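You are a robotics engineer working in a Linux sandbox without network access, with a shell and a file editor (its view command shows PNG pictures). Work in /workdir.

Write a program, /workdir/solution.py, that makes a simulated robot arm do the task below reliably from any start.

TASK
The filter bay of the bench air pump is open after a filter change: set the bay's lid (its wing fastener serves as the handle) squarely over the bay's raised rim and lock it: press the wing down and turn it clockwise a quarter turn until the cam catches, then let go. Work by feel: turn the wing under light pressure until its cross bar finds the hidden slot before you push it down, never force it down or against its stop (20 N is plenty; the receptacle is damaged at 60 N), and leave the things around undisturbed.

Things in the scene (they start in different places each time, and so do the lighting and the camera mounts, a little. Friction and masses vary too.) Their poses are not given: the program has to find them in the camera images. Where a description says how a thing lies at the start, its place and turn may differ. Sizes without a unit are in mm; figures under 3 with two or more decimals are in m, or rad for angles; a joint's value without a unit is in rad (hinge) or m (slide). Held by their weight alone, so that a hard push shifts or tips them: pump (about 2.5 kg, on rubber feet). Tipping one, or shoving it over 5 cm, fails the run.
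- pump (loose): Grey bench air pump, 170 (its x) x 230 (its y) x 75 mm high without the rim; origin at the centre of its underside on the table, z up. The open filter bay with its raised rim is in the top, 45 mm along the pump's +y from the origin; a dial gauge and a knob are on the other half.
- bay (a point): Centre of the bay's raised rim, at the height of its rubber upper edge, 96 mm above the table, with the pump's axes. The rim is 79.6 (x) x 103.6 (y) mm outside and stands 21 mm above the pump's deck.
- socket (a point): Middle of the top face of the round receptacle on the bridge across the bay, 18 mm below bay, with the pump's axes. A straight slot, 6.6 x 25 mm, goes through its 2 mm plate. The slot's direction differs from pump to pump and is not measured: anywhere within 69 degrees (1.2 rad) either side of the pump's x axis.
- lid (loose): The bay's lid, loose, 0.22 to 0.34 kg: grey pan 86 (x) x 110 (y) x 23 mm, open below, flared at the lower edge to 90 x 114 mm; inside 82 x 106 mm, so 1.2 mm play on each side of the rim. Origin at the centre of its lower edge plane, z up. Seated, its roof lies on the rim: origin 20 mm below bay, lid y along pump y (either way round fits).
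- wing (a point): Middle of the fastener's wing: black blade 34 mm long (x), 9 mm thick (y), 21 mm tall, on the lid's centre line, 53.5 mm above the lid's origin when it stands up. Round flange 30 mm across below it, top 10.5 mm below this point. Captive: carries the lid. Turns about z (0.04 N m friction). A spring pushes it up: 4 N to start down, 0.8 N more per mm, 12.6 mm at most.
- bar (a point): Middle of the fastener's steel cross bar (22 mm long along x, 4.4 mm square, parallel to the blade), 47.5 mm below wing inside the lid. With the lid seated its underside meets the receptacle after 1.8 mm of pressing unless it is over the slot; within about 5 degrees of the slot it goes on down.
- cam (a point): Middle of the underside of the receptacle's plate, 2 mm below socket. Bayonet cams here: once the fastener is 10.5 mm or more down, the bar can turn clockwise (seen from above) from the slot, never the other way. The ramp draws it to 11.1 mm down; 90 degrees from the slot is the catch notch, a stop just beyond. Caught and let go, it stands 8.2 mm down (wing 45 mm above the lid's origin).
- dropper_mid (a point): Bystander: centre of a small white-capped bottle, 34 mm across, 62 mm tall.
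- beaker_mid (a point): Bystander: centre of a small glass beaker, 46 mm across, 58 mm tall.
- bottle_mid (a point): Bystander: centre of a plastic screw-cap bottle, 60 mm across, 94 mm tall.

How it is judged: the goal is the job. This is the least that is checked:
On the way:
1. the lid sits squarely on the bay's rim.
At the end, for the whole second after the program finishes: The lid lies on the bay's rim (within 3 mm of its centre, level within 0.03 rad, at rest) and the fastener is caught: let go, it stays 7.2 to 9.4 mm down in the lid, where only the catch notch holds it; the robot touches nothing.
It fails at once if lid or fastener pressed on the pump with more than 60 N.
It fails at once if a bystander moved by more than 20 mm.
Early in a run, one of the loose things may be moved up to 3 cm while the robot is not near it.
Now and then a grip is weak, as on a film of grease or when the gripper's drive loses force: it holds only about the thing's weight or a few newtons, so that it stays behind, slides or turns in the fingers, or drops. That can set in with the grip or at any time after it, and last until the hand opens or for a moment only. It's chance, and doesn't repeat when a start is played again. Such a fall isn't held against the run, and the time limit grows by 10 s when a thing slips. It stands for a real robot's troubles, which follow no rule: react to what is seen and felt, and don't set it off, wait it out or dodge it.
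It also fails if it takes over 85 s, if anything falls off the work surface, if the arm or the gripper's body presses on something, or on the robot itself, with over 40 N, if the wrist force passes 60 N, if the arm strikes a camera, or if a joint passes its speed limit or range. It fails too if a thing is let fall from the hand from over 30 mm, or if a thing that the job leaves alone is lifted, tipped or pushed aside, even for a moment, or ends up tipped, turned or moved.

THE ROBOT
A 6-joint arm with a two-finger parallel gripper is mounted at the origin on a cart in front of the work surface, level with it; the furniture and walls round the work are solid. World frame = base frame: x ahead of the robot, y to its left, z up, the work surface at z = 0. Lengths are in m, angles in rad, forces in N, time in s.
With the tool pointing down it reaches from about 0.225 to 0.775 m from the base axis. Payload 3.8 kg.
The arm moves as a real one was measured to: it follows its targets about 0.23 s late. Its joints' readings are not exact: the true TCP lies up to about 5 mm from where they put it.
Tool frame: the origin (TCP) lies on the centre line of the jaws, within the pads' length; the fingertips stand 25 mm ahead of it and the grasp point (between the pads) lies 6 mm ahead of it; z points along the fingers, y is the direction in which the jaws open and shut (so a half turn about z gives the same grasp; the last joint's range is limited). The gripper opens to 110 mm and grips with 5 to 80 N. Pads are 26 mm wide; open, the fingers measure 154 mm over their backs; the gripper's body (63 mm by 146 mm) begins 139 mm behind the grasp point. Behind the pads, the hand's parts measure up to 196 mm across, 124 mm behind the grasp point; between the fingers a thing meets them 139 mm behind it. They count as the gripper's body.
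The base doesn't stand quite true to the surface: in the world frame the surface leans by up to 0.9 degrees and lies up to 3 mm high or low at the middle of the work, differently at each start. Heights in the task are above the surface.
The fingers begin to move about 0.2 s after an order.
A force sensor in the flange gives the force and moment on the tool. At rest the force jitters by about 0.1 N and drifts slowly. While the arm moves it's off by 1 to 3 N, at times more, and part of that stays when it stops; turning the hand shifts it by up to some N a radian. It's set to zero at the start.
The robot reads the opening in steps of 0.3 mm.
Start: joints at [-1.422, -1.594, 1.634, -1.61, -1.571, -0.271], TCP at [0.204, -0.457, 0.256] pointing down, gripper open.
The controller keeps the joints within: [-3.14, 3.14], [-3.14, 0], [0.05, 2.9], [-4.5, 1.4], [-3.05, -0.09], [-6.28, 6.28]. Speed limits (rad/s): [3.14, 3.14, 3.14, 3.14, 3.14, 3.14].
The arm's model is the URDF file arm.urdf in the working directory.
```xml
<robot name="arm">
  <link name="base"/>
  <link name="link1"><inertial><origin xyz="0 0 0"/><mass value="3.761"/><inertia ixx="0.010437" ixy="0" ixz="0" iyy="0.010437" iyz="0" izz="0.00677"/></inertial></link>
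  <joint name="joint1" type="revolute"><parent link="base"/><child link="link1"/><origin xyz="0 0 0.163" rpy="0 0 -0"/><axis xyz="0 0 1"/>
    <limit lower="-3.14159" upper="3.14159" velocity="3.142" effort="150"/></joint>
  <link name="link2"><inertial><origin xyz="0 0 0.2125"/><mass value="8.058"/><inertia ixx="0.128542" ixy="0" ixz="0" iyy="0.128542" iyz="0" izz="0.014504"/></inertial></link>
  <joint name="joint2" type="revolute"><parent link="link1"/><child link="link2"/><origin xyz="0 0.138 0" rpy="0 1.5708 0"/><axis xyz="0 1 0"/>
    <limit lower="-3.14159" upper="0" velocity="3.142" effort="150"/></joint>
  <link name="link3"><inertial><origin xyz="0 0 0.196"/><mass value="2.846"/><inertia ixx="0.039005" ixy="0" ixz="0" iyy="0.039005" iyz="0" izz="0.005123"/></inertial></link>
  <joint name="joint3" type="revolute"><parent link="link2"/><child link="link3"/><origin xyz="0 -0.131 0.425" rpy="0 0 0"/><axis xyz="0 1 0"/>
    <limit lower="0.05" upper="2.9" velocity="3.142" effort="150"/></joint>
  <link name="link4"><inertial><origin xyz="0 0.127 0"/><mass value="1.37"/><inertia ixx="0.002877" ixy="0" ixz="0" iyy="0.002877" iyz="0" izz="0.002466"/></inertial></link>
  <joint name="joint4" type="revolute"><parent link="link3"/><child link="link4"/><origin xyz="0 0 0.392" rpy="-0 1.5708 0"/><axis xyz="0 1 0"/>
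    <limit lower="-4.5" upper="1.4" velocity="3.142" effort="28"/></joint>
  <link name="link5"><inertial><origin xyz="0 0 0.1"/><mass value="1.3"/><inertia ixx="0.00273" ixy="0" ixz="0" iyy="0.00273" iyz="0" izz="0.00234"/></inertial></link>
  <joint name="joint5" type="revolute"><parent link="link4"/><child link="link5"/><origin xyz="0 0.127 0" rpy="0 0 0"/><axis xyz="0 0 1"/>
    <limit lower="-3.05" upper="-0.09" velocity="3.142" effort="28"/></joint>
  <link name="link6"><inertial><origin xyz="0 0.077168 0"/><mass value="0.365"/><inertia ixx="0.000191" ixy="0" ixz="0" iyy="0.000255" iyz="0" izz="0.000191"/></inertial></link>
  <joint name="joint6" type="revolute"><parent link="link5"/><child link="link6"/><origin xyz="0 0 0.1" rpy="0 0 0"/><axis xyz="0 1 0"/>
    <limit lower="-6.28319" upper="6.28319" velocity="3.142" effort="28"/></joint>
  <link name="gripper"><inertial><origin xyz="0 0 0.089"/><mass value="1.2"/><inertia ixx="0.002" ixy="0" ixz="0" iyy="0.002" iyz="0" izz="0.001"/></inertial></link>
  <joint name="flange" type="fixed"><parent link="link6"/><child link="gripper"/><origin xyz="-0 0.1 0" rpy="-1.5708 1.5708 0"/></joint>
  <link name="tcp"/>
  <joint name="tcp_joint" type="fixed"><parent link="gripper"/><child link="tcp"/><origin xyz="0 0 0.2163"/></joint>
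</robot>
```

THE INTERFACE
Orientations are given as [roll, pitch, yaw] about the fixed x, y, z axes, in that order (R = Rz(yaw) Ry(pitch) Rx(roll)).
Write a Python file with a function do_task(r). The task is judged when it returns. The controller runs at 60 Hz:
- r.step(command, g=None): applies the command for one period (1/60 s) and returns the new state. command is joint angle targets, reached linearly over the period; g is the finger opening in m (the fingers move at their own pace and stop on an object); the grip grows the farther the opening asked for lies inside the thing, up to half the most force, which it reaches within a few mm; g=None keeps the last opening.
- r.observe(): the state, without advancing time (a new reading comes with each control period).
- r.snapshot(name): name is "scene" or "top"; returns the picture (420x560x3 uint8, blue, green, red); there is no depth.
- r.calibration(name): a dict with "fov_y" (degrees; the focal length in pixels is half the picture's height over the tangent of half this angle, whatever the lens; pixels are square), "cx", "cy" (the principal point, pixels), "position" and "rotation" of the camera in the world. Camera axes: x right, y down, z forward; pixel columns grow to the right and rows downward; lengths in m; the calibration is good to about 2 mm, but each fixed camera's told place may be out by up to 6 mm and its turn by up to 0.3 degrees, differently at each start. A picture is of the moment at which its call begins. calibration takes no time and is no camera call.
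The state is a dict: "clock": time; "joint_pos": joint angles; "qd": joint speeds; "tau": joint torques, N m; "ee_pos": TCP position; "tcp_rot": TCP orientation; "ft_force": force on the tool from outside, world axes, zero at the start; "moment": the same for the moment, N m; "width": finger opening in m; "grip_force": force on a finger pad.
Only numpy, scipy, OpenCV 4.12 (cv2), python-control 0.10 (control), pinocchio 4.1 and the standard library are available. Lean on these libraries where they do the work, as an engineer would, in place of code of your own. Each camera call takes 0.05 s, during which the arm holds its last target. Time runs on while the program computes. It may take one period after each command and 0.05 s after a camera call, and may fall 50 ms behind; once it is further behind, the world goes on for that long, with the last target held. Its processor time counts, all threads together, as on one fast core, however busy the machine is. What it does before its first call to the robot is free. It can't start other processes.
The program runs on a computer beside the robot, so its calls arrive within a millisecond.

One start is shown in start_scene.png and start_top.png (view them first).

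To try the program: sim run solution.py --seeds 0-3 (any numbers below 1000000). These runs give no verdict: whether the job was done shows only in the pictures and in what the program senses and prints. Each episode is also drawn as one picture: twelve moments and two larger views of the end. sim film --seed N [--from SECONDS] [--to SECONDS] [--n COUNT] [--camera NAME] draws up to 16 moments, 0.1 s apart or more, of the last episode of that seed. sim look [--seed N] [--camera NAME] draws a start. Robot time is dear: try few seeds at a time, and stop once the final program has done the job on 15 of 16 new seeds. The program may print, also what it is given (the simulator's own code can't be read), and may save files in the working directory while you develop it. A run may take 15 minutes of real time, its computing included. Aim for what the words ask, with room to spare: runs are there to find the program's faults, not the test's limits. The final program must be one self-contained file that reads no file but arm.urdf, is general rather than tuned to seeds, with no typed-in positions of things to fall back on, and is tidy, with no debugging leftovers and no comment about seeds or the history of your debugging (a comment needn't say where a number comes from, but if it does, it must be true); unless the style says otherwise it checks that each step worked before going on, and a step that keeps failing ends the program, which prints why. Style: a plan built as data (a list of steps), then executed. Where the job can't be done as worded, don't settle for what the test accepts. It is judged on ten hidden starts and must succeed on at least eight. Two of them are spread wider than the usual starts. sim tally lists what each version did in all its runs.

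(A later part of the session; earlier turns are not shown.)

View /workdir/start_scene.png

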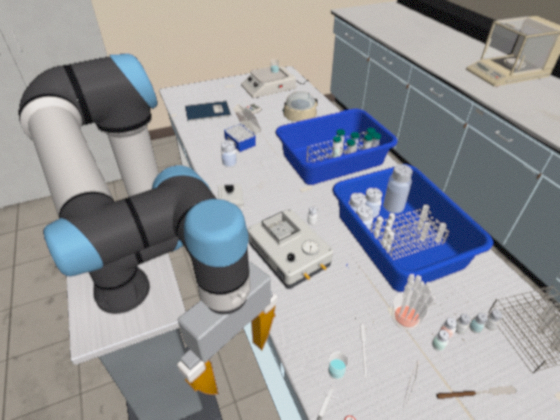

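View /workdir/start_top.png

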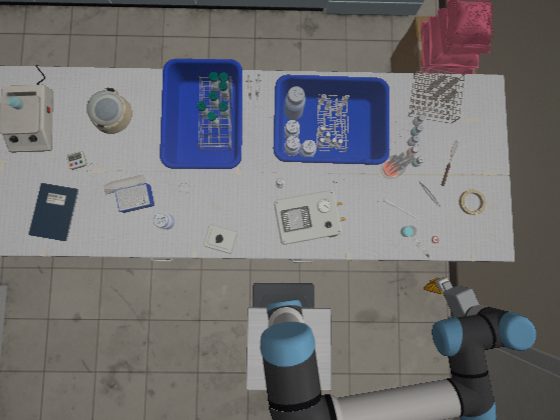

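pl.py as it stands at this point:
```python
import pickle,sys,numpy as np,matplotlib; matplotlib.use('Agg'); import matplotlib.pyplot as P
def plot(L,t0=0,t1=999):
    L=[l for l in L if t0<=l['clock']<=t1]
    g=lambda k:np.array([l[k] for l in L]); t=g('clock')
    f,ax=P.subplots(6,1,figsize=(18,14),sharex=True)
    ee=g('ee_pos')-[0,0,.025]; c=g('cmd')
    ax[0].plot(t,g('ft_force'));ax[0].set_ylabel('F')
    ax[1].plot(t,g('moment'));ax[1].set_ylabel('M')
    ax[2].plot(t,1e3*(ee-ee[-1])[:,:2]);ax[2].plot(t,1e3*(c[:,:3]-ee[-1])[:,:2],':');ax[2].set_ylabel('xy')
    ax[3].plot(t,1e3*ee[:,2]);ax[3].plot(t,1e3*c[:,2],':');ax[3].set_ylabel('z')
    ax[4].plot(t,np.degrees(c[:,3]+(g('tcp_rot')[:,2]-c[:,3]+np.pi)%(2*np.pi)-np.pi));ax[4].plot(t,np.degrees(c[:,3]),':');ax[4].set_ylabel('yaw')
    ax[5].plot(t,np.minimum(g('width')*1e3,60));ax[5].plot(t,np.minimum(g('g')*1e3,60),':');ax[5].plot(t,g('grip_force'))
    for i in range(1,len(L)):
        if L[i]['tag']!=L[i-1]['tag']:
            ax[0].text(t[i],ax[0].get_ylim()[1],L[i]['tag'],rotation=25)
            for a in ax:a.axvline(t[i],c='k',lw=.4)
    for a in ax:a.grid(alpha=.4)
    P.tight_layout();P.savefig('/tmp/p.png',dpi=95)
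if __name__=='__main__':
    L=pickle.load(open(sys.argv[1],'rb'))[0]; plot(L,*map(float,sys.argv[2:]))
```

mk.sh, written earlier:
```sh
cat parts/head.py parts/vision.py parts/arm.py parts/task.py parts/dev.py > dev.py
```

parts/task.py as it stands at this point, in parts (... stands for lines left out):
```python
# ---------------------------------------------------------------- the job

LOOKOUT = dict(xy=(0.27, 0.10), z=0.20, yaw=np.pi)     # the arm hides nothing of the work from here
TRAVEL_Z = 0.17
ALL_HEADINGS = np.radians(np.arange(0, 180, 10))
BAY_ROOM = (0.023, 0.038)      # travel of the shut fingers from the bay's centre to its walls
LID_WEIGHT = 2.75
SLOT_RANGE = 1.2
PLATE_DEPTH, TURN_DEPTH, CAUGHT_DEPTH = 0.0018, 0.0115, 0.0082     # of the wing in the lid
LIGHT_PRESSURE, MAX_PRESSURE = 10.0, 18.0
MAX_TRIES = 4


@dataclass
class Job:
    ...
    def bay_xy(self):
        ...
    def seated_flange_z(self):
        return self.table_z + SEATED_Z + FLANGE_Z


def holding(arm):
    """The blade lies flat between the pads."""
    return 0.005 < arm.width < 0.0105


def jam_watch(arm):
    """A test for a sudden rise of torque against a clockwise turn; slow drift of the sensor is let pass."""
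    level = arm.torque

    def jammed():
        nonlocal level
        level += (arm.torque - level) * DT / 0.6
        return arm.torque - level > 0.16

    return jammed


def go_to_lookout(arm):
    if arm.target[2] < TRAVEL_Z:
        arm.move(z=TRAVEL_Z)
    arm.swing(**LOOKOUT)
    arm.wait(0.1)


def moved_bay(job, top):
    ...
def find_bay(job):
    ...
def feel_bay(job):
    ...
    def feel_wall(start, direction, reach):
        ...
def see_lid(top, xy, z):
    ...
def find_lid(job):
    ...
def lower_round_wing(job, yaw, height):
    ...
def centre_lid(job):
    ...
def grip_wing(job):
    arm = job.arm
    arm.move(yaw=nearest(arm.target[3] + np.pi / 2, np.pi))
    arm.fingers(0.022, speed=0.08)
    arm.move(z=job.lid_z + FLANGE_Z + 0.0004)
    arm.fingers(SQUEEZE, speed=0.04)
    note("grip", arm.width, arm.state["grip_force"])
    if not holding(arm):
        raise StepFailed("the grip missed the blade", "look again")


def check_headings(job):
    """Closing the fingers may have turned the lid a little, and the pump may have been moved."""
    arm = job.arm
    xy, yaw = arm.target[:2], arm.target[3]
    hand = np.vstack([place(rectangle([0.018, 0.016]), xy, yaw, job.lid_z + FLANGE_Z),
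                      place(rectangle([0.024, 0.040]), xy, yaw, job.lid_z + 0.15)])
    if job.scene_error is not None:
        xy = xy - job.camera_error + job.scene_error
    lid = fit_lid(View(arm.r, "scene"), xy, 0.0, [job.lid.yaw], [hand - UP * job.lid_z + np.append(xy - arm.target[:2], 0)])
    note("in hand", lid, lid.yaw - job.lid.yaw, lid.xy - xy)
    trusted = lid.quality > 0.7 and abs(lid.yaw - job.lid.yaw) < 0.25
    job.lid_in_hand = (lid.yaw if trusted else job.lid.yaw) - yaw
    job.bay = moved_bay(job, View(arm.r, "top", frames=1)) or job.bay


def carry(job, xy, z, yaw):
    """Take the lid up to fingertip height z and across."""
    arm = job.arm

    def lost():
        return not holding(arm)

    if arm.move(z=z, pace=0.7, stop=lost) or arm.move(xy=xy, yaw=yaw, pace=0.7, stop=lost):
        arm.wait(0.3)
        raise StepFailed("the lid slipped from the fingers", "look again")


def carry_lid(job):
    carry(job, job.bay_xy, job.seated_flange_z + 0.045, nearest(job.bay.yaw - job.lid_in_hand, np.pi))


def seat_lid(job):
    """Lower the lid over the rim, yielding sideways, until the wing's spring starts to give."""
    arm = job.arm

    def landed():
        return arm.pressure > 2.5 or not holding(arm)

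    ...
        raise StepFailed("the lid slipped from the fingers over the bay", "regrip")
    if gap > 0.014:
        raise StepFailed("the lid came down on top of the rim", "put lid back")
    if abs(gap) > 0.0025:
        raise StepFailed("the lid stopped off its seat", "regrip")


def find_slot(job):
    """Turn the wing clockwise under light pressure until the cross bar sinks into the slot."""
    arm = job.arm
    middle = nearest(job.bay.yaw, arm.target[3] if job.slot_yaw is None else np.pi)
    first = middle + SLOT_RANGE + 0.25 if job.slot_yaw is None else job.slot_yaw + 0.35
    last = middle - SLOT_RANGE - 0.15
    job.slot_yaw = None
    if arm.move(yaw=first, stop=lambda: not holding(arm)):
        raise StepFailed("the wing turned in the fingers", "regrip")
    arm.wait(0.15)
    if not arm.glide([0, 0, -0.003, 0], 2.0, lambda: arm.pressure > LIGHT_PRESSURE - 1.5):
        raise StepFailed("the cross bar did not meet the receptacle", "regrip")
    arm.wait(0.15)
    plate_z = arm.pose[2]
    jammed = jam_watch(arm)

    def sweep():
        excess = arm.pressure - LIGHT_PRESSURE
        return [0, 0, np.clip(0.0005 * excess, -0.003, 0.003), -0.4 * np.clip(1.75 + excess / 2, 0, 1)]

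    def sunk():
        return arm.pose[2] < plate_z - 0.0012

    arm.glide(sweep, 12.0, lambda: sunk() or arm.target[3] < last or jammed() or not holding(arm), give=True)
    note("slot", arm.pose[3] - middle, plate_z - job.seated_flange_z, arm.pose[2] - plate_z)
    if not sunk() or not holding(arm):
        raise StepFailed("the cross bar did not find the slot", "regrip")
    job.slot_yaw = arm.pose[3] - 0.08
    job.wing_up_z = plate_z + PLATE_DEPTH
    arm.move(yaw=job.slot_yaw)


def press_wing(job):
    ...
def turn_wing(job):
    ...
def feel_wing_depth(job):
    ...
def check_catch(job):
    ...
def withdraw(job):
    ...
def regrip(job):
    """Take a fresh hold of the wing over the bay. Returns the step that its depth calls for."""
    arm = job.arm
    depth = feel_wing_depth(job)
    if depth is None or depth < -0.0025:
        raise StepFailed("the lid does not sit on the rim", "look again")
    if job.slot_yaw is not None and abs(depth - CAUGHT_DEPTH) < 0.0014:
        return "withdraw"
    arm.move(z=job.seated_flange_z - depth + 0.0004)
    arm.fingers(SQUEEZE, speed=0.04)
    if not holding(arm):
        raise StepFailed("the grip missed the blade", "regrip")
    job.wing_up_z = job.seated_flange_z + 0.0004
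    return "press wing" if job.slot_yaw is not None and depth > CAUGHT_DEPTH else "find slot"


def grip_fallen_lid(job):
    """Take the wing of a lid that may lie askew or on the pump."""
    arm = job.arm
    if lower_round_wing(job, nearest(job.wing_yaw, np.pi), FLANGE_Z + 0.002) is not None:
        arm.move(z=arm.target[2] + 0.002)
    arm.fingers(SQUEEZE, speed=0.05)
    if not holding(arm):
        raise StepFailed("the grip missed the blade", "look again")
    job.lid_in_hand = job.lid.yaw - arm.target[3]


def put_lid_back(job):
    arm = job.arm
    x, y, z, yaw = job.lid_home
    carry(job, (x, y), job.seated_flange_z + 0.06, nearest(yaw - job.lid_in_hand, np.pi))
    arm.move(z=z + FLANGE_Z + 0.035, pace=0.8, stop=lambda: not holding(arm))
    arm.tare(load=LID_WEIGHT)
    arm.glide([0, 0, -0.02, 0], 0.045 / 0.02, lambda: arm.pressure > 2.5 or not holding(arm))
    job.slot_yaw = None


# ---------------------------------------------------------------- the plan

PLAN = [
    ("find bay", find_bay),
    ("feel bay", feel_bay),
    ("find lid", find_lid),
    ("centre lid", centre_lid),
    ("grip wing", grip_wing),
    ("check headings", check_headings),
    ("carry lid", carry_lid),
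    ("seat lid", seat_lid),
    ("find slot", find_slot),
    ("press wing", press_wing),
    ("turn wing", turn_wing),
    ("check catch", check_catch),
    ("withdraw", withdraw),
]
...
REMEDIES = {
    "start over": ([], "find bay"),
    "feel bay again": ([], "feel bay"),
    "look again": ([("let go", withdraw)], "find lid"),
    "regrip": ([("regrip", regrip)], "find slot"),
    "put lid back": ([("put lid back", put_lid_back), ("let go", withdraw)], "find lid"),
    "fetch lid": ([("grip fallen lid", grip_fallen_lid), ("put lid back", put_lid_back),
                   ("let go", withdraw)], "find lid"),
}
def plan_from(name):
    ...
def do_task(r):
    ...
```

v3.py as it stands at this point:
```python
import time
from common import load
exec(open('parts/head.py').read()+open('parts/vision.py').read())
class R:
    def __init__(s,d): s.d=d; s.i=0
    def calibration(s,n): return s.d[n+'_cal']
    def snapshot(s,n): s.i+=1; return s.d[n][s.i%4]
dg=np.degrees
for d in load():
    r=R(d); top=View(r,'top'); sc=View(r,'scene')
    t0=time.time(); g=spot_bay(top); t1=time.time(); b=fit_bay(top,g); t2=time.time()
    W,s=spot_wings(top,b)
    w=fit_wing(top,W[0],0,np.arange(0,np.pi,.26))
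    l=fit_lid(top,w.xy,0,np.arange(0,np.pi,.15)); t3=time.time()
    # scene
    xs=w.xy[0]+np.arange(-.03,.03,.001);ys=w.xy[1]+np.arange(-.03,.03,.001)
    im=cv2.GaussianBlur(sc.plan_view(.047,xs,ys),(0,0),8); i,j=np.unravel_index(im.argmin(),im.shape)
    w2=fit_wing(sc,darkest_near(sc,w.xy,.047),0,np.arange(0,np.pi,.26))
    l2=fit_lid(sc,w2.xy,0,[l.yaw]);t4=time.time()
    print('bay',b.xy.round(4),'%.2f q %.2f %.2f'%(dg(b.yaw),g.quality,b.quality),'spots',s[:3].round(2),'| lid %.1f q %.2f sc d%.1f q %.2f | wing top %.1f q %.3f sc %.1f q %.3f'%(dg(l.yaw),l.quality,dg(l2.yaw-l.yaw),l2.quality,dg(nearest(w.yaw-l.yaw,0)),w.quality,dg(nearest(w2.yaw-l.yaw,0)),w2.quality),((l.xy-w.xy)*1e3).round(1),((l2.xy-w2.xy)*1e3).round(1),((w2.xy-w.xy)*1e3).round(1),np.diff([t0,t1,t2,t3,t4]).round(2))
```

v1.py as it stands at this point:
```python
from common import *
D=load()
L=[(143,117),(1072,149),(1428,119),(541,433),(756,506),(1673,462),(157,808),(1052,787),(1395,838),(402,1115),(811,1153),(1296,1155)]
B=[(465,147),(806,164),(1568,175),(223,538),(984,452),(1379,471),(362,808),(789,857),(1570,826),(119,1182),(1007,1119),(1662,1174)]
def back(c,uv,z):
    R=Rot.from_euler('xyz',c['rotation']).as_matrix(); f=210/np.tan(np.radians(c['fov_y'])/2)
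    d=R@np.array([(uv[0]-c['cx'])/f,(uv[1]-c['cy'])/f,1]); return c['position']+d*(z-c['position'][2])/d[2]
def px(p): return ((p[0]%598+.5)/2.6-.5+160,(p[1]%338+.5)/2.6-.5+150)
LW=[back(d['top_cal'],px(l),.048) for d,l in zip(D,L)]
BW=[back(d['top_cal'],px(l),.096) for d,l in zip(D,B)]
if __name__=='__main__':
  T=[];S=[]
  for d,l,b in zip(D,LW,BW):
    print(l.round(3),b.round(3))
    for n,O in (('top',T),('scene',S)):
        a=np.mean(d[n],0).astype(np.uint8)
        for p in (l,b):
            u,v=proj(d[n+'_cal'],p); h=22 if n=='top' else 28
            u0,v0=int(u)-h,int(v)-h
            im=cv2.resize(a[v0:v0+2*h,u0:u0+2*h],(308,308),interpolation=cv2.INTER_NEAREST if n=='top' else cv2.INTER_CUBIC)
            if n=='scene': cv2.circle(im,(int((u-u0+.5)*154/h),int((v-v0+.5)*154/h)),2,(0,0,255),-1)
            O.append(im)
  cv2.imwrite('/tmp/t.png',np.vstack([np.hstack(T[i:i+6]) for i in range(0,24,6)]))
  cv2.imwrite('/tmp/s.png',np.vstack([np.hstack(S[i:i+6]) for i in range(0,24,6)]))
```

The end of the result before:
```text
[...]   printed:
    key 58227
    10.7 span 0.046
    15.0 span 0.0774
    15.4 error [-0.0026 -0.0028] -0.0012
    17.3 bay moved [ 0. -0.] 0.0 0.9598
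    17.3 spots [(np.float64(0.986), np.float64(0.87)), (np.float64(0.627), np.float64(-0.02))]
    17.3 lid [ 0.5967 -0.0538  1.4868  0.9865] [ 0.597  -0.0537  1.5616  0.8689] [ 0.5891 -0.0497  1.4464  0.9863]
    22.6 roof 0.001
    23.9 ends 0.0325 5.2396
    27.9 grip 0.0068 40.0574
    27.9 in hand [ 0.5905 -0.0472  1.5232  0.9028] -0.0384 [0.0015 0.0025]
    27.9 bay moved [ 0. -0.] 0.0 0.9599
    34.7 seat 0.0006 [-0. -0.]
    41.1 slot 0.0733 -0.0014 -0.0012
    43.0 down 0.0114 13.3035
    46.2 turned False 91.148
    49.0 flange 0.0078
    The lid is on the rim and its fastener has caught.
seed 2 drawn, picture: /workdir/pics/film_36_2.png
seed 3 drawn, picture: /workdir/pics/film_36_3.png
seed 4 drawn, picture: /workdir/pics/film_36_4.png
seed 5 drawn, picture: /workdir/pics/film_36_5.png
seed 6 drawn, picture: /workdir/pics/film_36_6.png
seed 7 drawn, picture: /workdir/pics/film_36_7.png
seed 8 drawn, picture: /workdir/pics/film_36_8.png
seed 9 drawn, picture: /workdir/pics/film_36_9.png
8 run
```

```bash
cd /workdir; python3 - <<'E'
s=open('parts/task.py').read()
a=s.index('def check_headings'); b=s.index('def carry(')
s=s[:a]+'''def check_headings(job):
    """Closing the fingers may have turned the lid a little, and the pump may have been moved."""
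    arm = job.arm
    job.bay = moved_bay(job, View(arm.r, "top", frames=1)) or job.bay
    shift = np.zeros(2) if job.scene_error is None else job.scene_error
    xy, yaw = arm.target[:2] - job.camera_error + shift, arm.target[3]
    hand = np.vstack([place(rectangle([0.018, 0.016]), xy, yaw, FLANGE_Z),
                      place(rectangle([0.024, 0.040]), xy, yaw, 0.15)])
    pump = [place(rectangle(half + 0.008, centre), job.bay.xy + shift, job.bay.yaw, 0.0, top)
            for half, centre, top in ((PUMP_HALF, PUMP_CENTRE, DECK_Z), (RIM_HALF, (0, 0), RIM_Z))]
    lid = fit_lid(View(arm.r, "scene"), xy, 0.0, [job.lid.yaw], [hand, *pump])
    note("in hand", lid, lid.yaw - job.lid.yaw, lid.xy - xy)
    trusted = lid.quality > 0.7 and abs(lid.yaw - job.lid.yaw) < 0.25
    job.lid_in_hand = (lid.yaw if trusted else job.lid.yaw) - yaw


def lift_lid(job):
    arm = job.arm
    start = arm.target[2]
    if arm.move(z=job.carry_z, pace=0.65, stop=lambda: not holding_firmly(arm)):
        arm.wait(0.1)
        if holding(arm):
            arm.move(z=min(arm.target[2], start + 0.01), stop=lambda: arm.pressure > 5.0)
            set_down(arm, 0.015)
        raise StepFailed("the grip gave way", "look again")


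def set_down(arm, reach):
    arm.tare(0.15, load=LID_WEIGHT)
    arm.glide([0, 0, -0.02, 0], reach / 0.02, lambda: arm.pressure > 2.5 or not holding(arm))


'''+s[b:]
a=s.index('def carry('); b=s.index('def find_slot')
s=s[:a]+'''def carry(arm, **where):
    if arm.move(**where, pace=0.75, stop=lambda: not holding(arm)):
        arm.wait(0.3)
        raise StepFailed("the lid slipped from the fingers", "look again")


def carry_lid(job):
    carry(job.arm, xy=job.bay_xy, yaw=nearest(job.bay.yaw - job.lid_in_hand, np.pi))


def lower_lid(job):
    """Lower the lid, yielding sideways, until the wing's spring starts to give. How far it is above its seat."""
    arm = job.arm

    def landed():
        return arm.pressure > 2.5 or not holding(arm)

    for speed, height in ((0.025, 0.024), (0.014, 0.004), (0.006, -0.004)):
        way = arm.target[2] - job.seated_flange_z - height
        if way > 0 and arm.glide([0, 0, -speed, 0], way / speed, landed, give=True):
            break
    note("seat", arm.pose[2] - job.seated_flange_z, arm.target[:2] - job.bay_xy)
    if not holding(arm):
        raise StepFailed("the lid slipped from the fingers over the bay", "regrip")
    return arm.pose[2] - job.seated_flange_z


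def seat_lid(job):
    """Set the lid over the rim; should it land on top of it, try it turned a little either way."""
    arm = job.arm
    square = arm.target[3]
    arm.tare(load=LID_WEIGHT)
    gap = lower_lid(job)
    for twist in (0.06, -0.06):
        if gap > ON_RIM:
            arm.move(z=arm.target[2] + 0.005)
            arm.move(xy=job.bay_xy, yaw=square + twist)
            gap = lower_lid(job)
    if gap > ON_RIM:
        raise StepFailed("the lid comes down on top of the rim", "put lid back")
    if abs(gap) > 0.0025:
        raise StepFailed("the lid stopped off its seat", "regrip")


'''+s[b:]
s=s.replace('''        return self.table_z + SEATED_Z + FLANGE_Z
''','''        return self.table_z + SEATED_Z + FLANGE_Z

    @property
    def carry_z(self):
        return self.seated_flange_z + 0.038
''')
s=s.replace('''def jam_watch''','''def holding_firmly(arm):
    return holding(arm) and arm.state["grip_force"] > 15.0


def jam_watch''')
s=s.replace("SLOT_RANGE = 1.2\n","ON_RIM = 0.014                 # a lid that stops higher than this above its seat has not slid over the rim\nSLOT_RANGE = 1.2\n")
s=s.replace('''    arm.fingers(SQUEEZE, speed=0.04)
    note("grip", arm.width, arm.state["grip_force"])
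    if not holding(arm):
        raise StepFailed("the grip missed the blade", "look again")
''','''    squeeze(arm, "look again")
''')
s=s.replace('''    arm.fingers(SQUEEZE, speed=0.04)
    if not holding(arm):
        raise StepFailed("the grip missed the blade", "regrip")
''','''    squeeze(arm, "regrip")
''')
s=s.replace('''    arm.fingers(SQUEEZE, speed=0.05)
    if not holding(arm):
        raise StepFailed("the grip missed the blade", "look again")
''','''    squeeze(arm, "look again")
''')
s=s.replace('''def go_to_lookout''','''def squeeze(arm, remedy):
    """Grip the blade, afresh if the grip turns out feeble."""
    arm.fingers(SQUEEZE, speed=0.04)
    note("grip", arm.width, arm.state["grip_force"])
    if arm.width > 0.005 and not holding_firmly(arm):
        arm.fingers(arm.width + 0.010)
        arm.fingers(SQUEEZE, speed=0.04)
    if not holding_firmly(arm):
        raise StepFailed("the fingers got no firm hold of the blade", remedy)


def go_to_lookout''')
a=s.index('def put_lid_back'); b=s.index('# ---------------------------------------------------------------- the plan')
s=s[:a]+'''def put_lid_back(job):
    arm = job.arm
    x, y, z, yaw = job.lid_home
    job.slot_yaw = None
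    carry(arm, z=max(job.carry_z, arm.target[2]) + 0.025)
    carry(arm, xy=(x, y), yaw=nearest(yaw - job.lid_in_hand, np.pi))
    carry(arm, z=z + FLANGE_Z + 0.035)
    set_down(arm, 0.045)


'''+s[b:]
s=s.replace('''    ("carry lid", carry_lid),''','''    ("lift lid", lift_lid),
    ("carry lid", carry_lid),''')
open('parts/task.py','w').write(s)
E
cat > parts/fault.py <<'E'

_do2 = do_task
def do_task(r):
    key = '%05d' % (r.calibration('top')['position'][0] * 1e7 % 1e5)
    step, delay, val, dur = FAULTS[key]
    print('FAULT', FAULTS[key])
    st = dict(t0=None, done=False)
    class W:
        def __getattr__(s, n): return getattr(r, n)
        def step(s, q, g=None):
            if TAG[0] == step and st['t0'] is None: st['t0'] = NOW[0]
            if not isinstance(val, tuple) and st['t0'] is not None and not st['done'] and NOW[0] > st['t0'] + delay:
                if g > 0.012 or NOW[0] > st['t0'] + delay + dur: st['done'] = True
                else: g = val
            return r.step(q, g)
    if isinstance(val, tuple):
        i = [n for n, _ in PLAN].index('carry lid'); f = PLAN[i][1]
        def bad(job):
            if not st['done']:
                st['done'] = True; job.lid_in_hand += val[2]; job.bay = job.bay._replace(xy=job.bay.xy + val[:2])
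            f(job)
        PLAN[i] = ('carry lid', bad)
    _do2(W())
E
sh mk.sh; cat dev.py parts/fault.py > f.py; cat >> f.py <<'E'
FAULTS={'99417':('lift lid',0.3,0.0087,99),'35526':('carry lid',0.3,0.0093,.6),'51088':('carry lid',1.0,0.0093,.5),'77496':('find slot',3.0,0.0086,99),'23121':('seat lid',0.4,0.0093,.4),'58227':('',0,(0,0,0.1),0)}
E
sim run f.py --seeds 3,4,5,6,8,9 | grep -v -e span -e spots
```

```text
seed 3: ran (68.43 s, 1.19 s of it while the program computed)
  peaks (forces smoothed over 0.04 s; joint_speed as a share of its limit): {'wrist_N': 12.78, 'joint_speed': 0.61}
  printed:
    FAULT ('lift lid', 0.3, 0.0087, 99)
    key 99417
    16.2 error [0.0028 0.003 ] -0.0024
    17.8 bay moved [ 0. -0.] 0.0 0.9344
    17.8 lid [ 0.5811 -0.2984  0.7554  0.9852] [ 0.5822 -0.2997  1.0589  0.8823] [ 0.579  -0.2958  0.7479  0.9963]
    23.4 roof 0.0002
    24.7 ends 0.0325 5.244
    28.7 grip 0.0068 40.0206
    28.7 bay moved [ 0. -0.] -0.0 0.934
    28.7 in hand [ 0.5835 -0.2932  1.0688  0.9243] 0.0099 [0.0045 0.0026]
    30.5 s: 'lift lid' failed: the grip gave way; remedy: look again.
    33.6 bay moved [ 0. -0.] 0.0 0.9342
    33.6 height -0.002
    33.6 lid [ 0.5837 -0.2964  0.6876  0.9807] [ 0.5849 -0.2979  1.0613  0.8821] [ 0.5818 -0.294   0.7494  0.9951]
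    39.3 roof 0.0004
    40.6 ends 0.0325 5.1713
    44.6 grip 0.0068 39.9931
    44.6 bay moved [ 0. -0.] 0.0001 0.9337
    44.6 in hand [ 0.5864 -0.2913  1.0536  0.9314] -0.0077 [0.0048 0.0025]
    50.7 seat 0.001 [-0.  0.]
    57.9 slot -0.1394 -0.0011 -0.0012
    59.8 down 0.0114 13.1037
    63.0 turned False 91.148
    65.8 flange 0.0076
    The lid is on the rim and its fastener has caught.
seed 4: ran (65.31 s, 1.18 s of it while the program computed)
  peaks (forces smoothed over 0.04 s; joint_speed as a share of its limit): {'wrist_N': 12.9, 'joint_speed': 0.61}
  printed:
    FAULT ('carry lid', 0.3, 0.0093, 0.6)
    key 35526
    16.6 error [ 0.0067 -0.0083] 0.0036
    18.6 bay moved [-0. -0.] 0.0001 0.953
    18.6 lid [0.5225 0.2841 2.834  0.9848] [0.5222 0.2847 2.7091 0.9126] [0.5209 0.2838 2.7135 0.9934]
    24.0 roof -0.0006
    25.2 ends 0.0325 5.2889
    29.2 grip 0.0068 40.0724
    29.2 bay moved [-0.  0.] 0.0 0.953
    29.2 in hand [0.5216 0.2806 2.7111 0.96  ] 0.002 [ 0.0007 -0.0032]
    32.0 s: 'carry lid' failed: the lid slipped from the fingers; remedy: look again.
    34.5 bay moved [-0.  0.] 0.0 0.953
    34.5 height 0.002
    34.5 lid [0.5474 0.1688 2.7661 0.9881] [0.5481 0.169  2.6988 0.907 ] [0.5469 0.1676 2.7101 0.9917]
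    40.0 roof -0.0006
    41.3 ends 0.0325 5.2947
    45.3 grip 0.0068 40.0976
    45.3 bay moved [-0.  0.] 0.0001 0.9526
    45.3 in hand [0.547  0.166  2.6933 0.9631] -0.0054 [ 0.0011 -0.0025]
    51.0 seat 0.0004 [-0.  0.]
    54.7 slot 1.0685 -0.0017 -0.0012
    56.7 down 0.0115 12.6366
    59.8 turned False 91.148
    62.7 flange 0.008
    The lid is on the rim and its fastener has caught.
seed 5: ran (81.24 s, 1.69 s of it while the program computed)
  peaks (forces smoothed over 0.04 s; joint_speed as a share of its limit): {'wrist_N': 12.8, 'joint_speed': 0.61}
  printed:
    FAULT ('carry lid', 1.0, 0.0093, 0.5)
    key 51088
    15.6 error [ 0.0034 -0.0024] 0.0022
    17.4 bay moved [-0. -0.] 0.0 0.9595
    17.4 lid [ 0.5885 -0.2193  2.0681  0.9906] [ 0.5896 -0.2198  1.6704  0.9153] [ 0.5858 -0.2237  2.0377  0.9921]
    23.5 roof -0.0058
    24.8 ends 0.0325 5.2125
    28.8 grip 0.0068 40.0094
    28.8 bay moved [0. 0.] 0.0 0.9592
    28.8 in hand [ 0.5877 -0.2197  1.6584  0.9346] -0.012 [0.002  0.0039]
    32.2 s: 'carry lid' failed: the lid slipped from the fingers; remedy: look again.
    34.6 bay moved [-0.0002  0.0019] 0.0028 0.3901
    34.6 height 0.096
    34.6 lid [ 0.5652  0.1393 -0.1423  0.9844] [0.5654 0.1404 2.7465 0.4552] [0.5598 0.1316 0.005  0.9605]
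    34.6 s: 'find lid' failed: the lid does not lie flat on the table; remedy: fetch lid.
    39.9 grip 0.0071 39.3626
    48.0 bay moved [-0.0001 -0.0001] 0.0005 0.9615
    48.0 height 0.002
    48.0 lid [ 0.5895 -0.2168  1.8983  0.9833] [ 0.591  -0.217   1.6727  0.9169] [ 0.5869 -0.221   1.9293  0.9917]
    54.1 roof -0.0058
    55.3 ends 0.0325 5.2538
    59.3 grip 0.0068 40.0296
    59.3 bay moved [-0.0001 -0.0001] 0.0005 0.961
    59.3 in hand [ 0.5886 -0.2172  1.6731  0.9356] 0.0004 [0.0019 0.004 ]
    65.5 seat 0.0009 [-0.  0.]
    70.6 slot 0.4578 -0.0014 -0.0012
    72.6 down 0.0114 12.5185
    75.7 turned False 91.148
    78.5 flange 0.0078
    The lid is on the rim and its fastener has caught.
seed 6: ran (53.26 s, 0.64 s of it while the program computed)
  peaks (forces smoothed over 0.04 s; joint_speed as a share of its limit): {'wrist_N': 12.61, 'joint_speed': 0.64}
  printed:
    FAULT ('find slot', 3.0, 0.0086, 99)
    key 77496
    15.4 error [ 0.0016 -0.0028] 0.0028
    17.2 bay moved [ 0. -0.] -0.0001 0.9658
    17.2 lid [0.5261 0.2614 1.8125 0.9896] [0.5266 0.2623 2.1415 0.9049] [0.531  0.2768 1.8336 0.9959]
    22.5 roof 0.0008
    23.8 ends 0.0325 5.2621
    27.8 grip 0.0068 40.0479
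    27.8 bay moved [-0.  0.] 0.0001 0.9655
    27.8 in hand [0.5281 0.276  2.1311 0.9612] -0.0105 [-0.0029 -0.0008]
    33.6 seat 0.0005 [ 0. -0.]
    42.8 slot -0.9989 -0.0015 -0.0012
    44.7 down 0.0114 12.591
    47.8 turned False 91.148
    50.6 flange 0.008
    The lid is on the rim and its fastener has caught.
seed 8: ran (55.63 s, 0.64 s of it while the program computed)
  peaks (forces smoothed over 0.04 s; joint_speed as a share of its limit): {'wrist_N': 12.93, 'joint_speed': 0.61}
  printed:
    FAULT ('seat lid', 0.4, 0.0093, 0.4)
    key 23121
    15.8 error [ 0.0022 -0.0002] 0.0006
    17.6 bay moved [ 0. -0.] -0.0 0.9504
    17.6 lid [0.5412 0.2067 0.8459 0.987 ] [0.5412 0.2074 0.8551 0.8919] [0.5463 0.2041 0.8203 0.9931]
    22.9 roof -0.0006
    24.2 ends 0.0325 5.2906
    28.2 grip 0.0068 40.15
    28.2 bay moved [-0.      0.0004] -0.0021 0.7508
    28.2 in hand [0.5454 0.2033 0.859  0.9409] 0.0038 [-0.0009 -0.0008]
    31.9 seat 0.0239 [0. 0.]
    31.9 s: 'seat lid' failed: the lid slipped from the fingers over the bay; remedy: regrip.
    35.9 flange -0.0002
    37.0 grip 0.0068 40.0628
    45.1 slot -0.535 -0.0014 -0.0012
    47.1 down 0.0114 13.4031
    50.2 turned False 91.148
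    53.0 flange 0.0078
    The lid is on the rim and its fastener has caught.
seed 9: ran (51.83 s, 0.61 s of it while the program computed)
  peaks (forces smoothed over 0.04 s; joint_speed as a share of its limit): {'wrist_N': 12.83, 'joint_speed': 0.7}
  printed:
    FAULT ('', 0, (0, 0, 0.1), 0)
    key 58227
    15.4 error [-0.0026 -0.0028] -0.0012
    17.3 bay moved [ 0. -0.] -0.0 0.9601
    17.3 lid [ 0.5967 -0.0538  1.4867  0.9868] [ 0.5969 -0.0537  1.5617  0.8681] [ 0.589  -0.0498  1.4486  0.9864]
    22.6 roof 0.001
    23.9 ends 0.0325 5.2439
    27.9 grip 0.0068 40.0599
    27.9 bay moved [ 0. -0.] -0.0 0.9596
    27.9 in hand [ 0.5905 -0.0472  1.5221  0.9029] -0.0396 [0.0015 0.0025]
    32.2 seat 0.0204 [-0.  0.]
    34.8 seat 0.0006 [0. 0.]
    41.2 slot 0.0719 -0.0014 -0.0012
    43.2 down 0.0115 13.562
    46.4 turned False 91.148
    49.2 flange 0.0078
    The lid is on the rim and its fastener has caught.
seed 3 drawn, picture: /workdir/pics/film_42_3.png
seed 4 drawn, picture: /workdir/pics/film_42_4.png
seed 5 drawn, picture: /workdir/pics/film_42_5.png
seed 6 drawn, picture: /workdir/pics/film_42_6.png
seed 8 drawn, picture: /workdir/pics/film_42_8.png
seed 9 drawn, picture: /workdir/pics/film_42_9.png
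6 run
```

```bash
cd /workdir; sim film --seed 5 --from 30.5 --to 46 --n 16; python3 pl.py data/r_77496.pkl 30 53
```

View /tmp/p.png

View /workdir/pics/film_42_5.png

```text
picture: /workdir/pics/part_0_5.png
```

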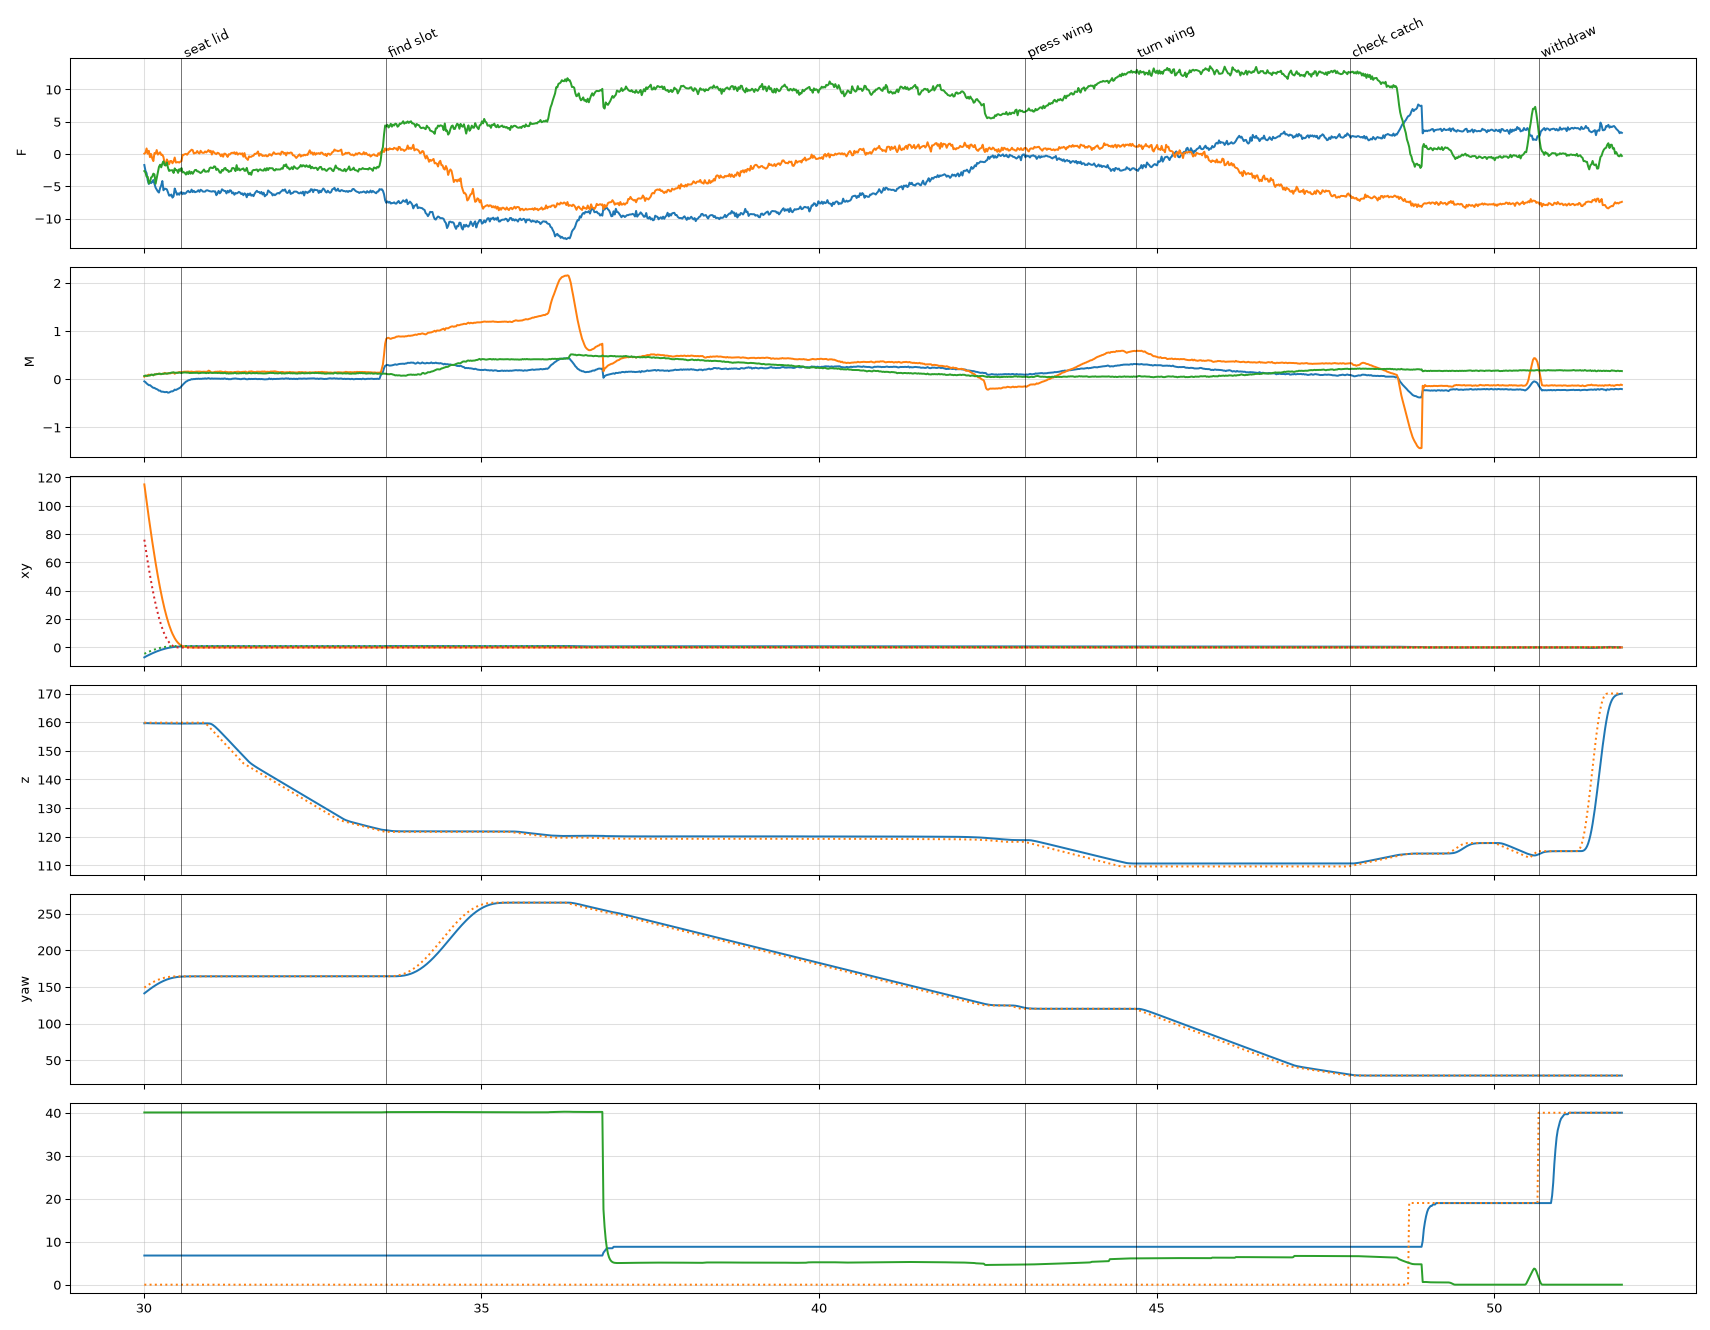

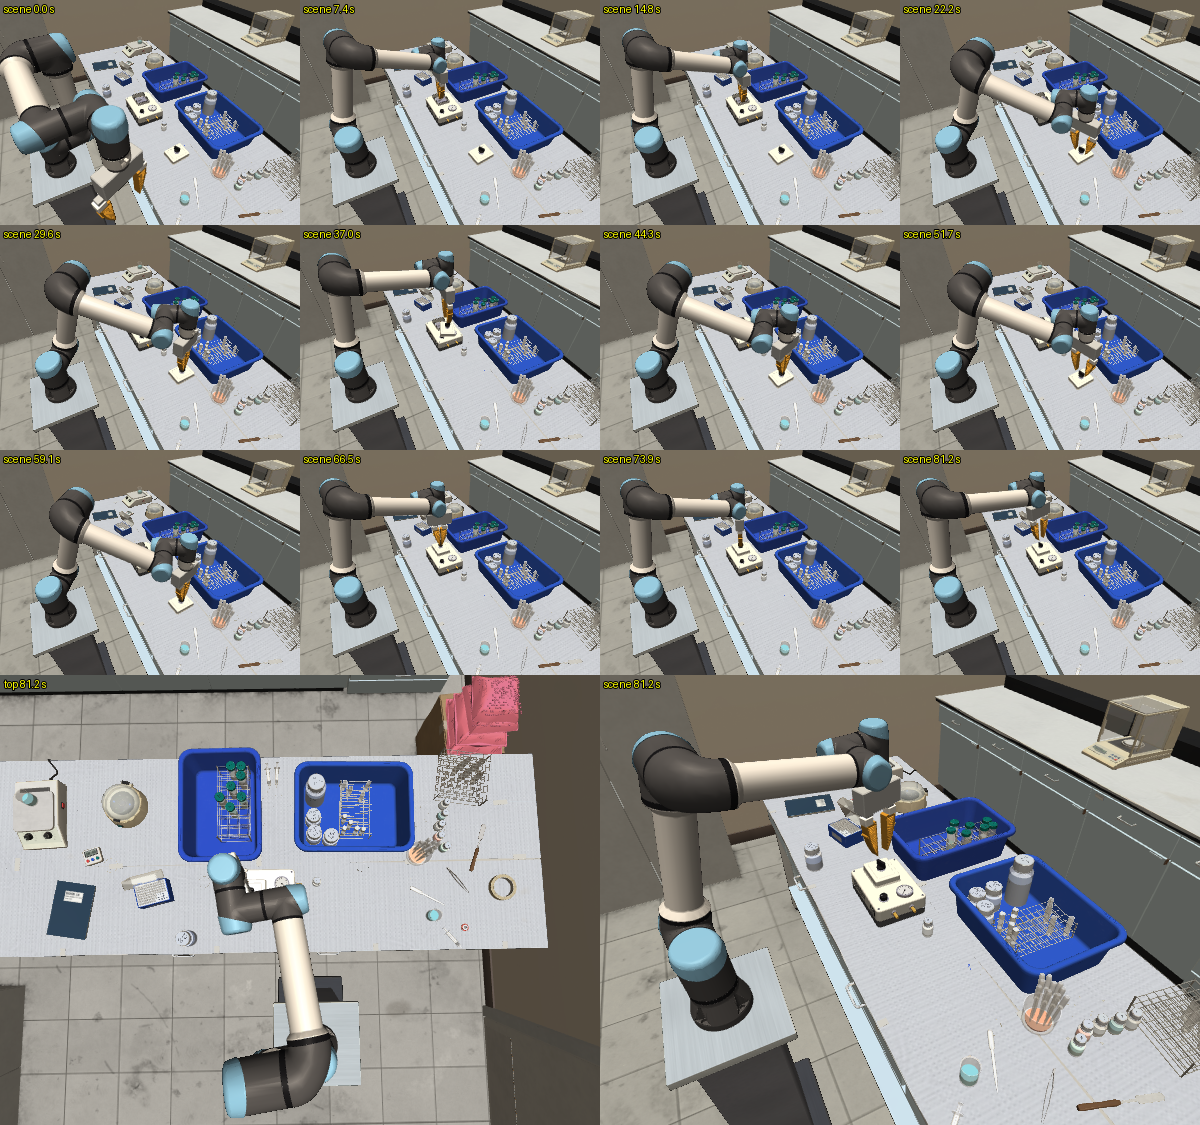

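```bash
cd /workdir; cat > v7.py <<'E'
exec(open('v3.py').read().split('for d in load')[0])
D=load()
for k in (0,4):
  d=D[k]; top=View(R(d),'top'); sc=View(R(d),'scene')
  xs=np.arange(.55,1.15,.002); ys=np.arange(-.55,.65,.002); rows=[]
  for z in (.08,.11,.14):
    grid=np.stack(np.broadcast_arrays(xs[:,None],ys[None,:],z),-1); ims=[]
    for v in (top,sc):
        uv=v.project(grid).astype(np.float32); ims.append(cv2.remap(v.image,uv[...,0],uv[...,1],1))
    m=[(i[...,0]>i[...,2]*1.6+10) for i in ims]
    o=np.zeros((*m[0].shape,3),np.uint8); o[...,2]=m[0]*255;o[...,1]=m[1]*255
    for x in (.6,.65,.7,.75): o[int((x-.55)/.002),::3]=255
    rows.append(o)
  cv2.imwrite('/tmp/b%d.png'%k,np.vstack(rows))
cv2.imwrite('/tmp/t.png',np.hstack([cv2.imread('/tmp/b0.png'),cv2.imread('/tmp/b4.png')]))
E
python3 v7.py; time sim look --seed 100 --camera top; ls pics | tail -5
```

View /tmp/t.png

```text
picture: /workdir/pics/look_1.png
film_42_6.png
film_42_8.png
film_42_9.png
look_1.png
part_0_5.png

real	0m1.582s
user	0m0.022s
sys	0m0.004s
```

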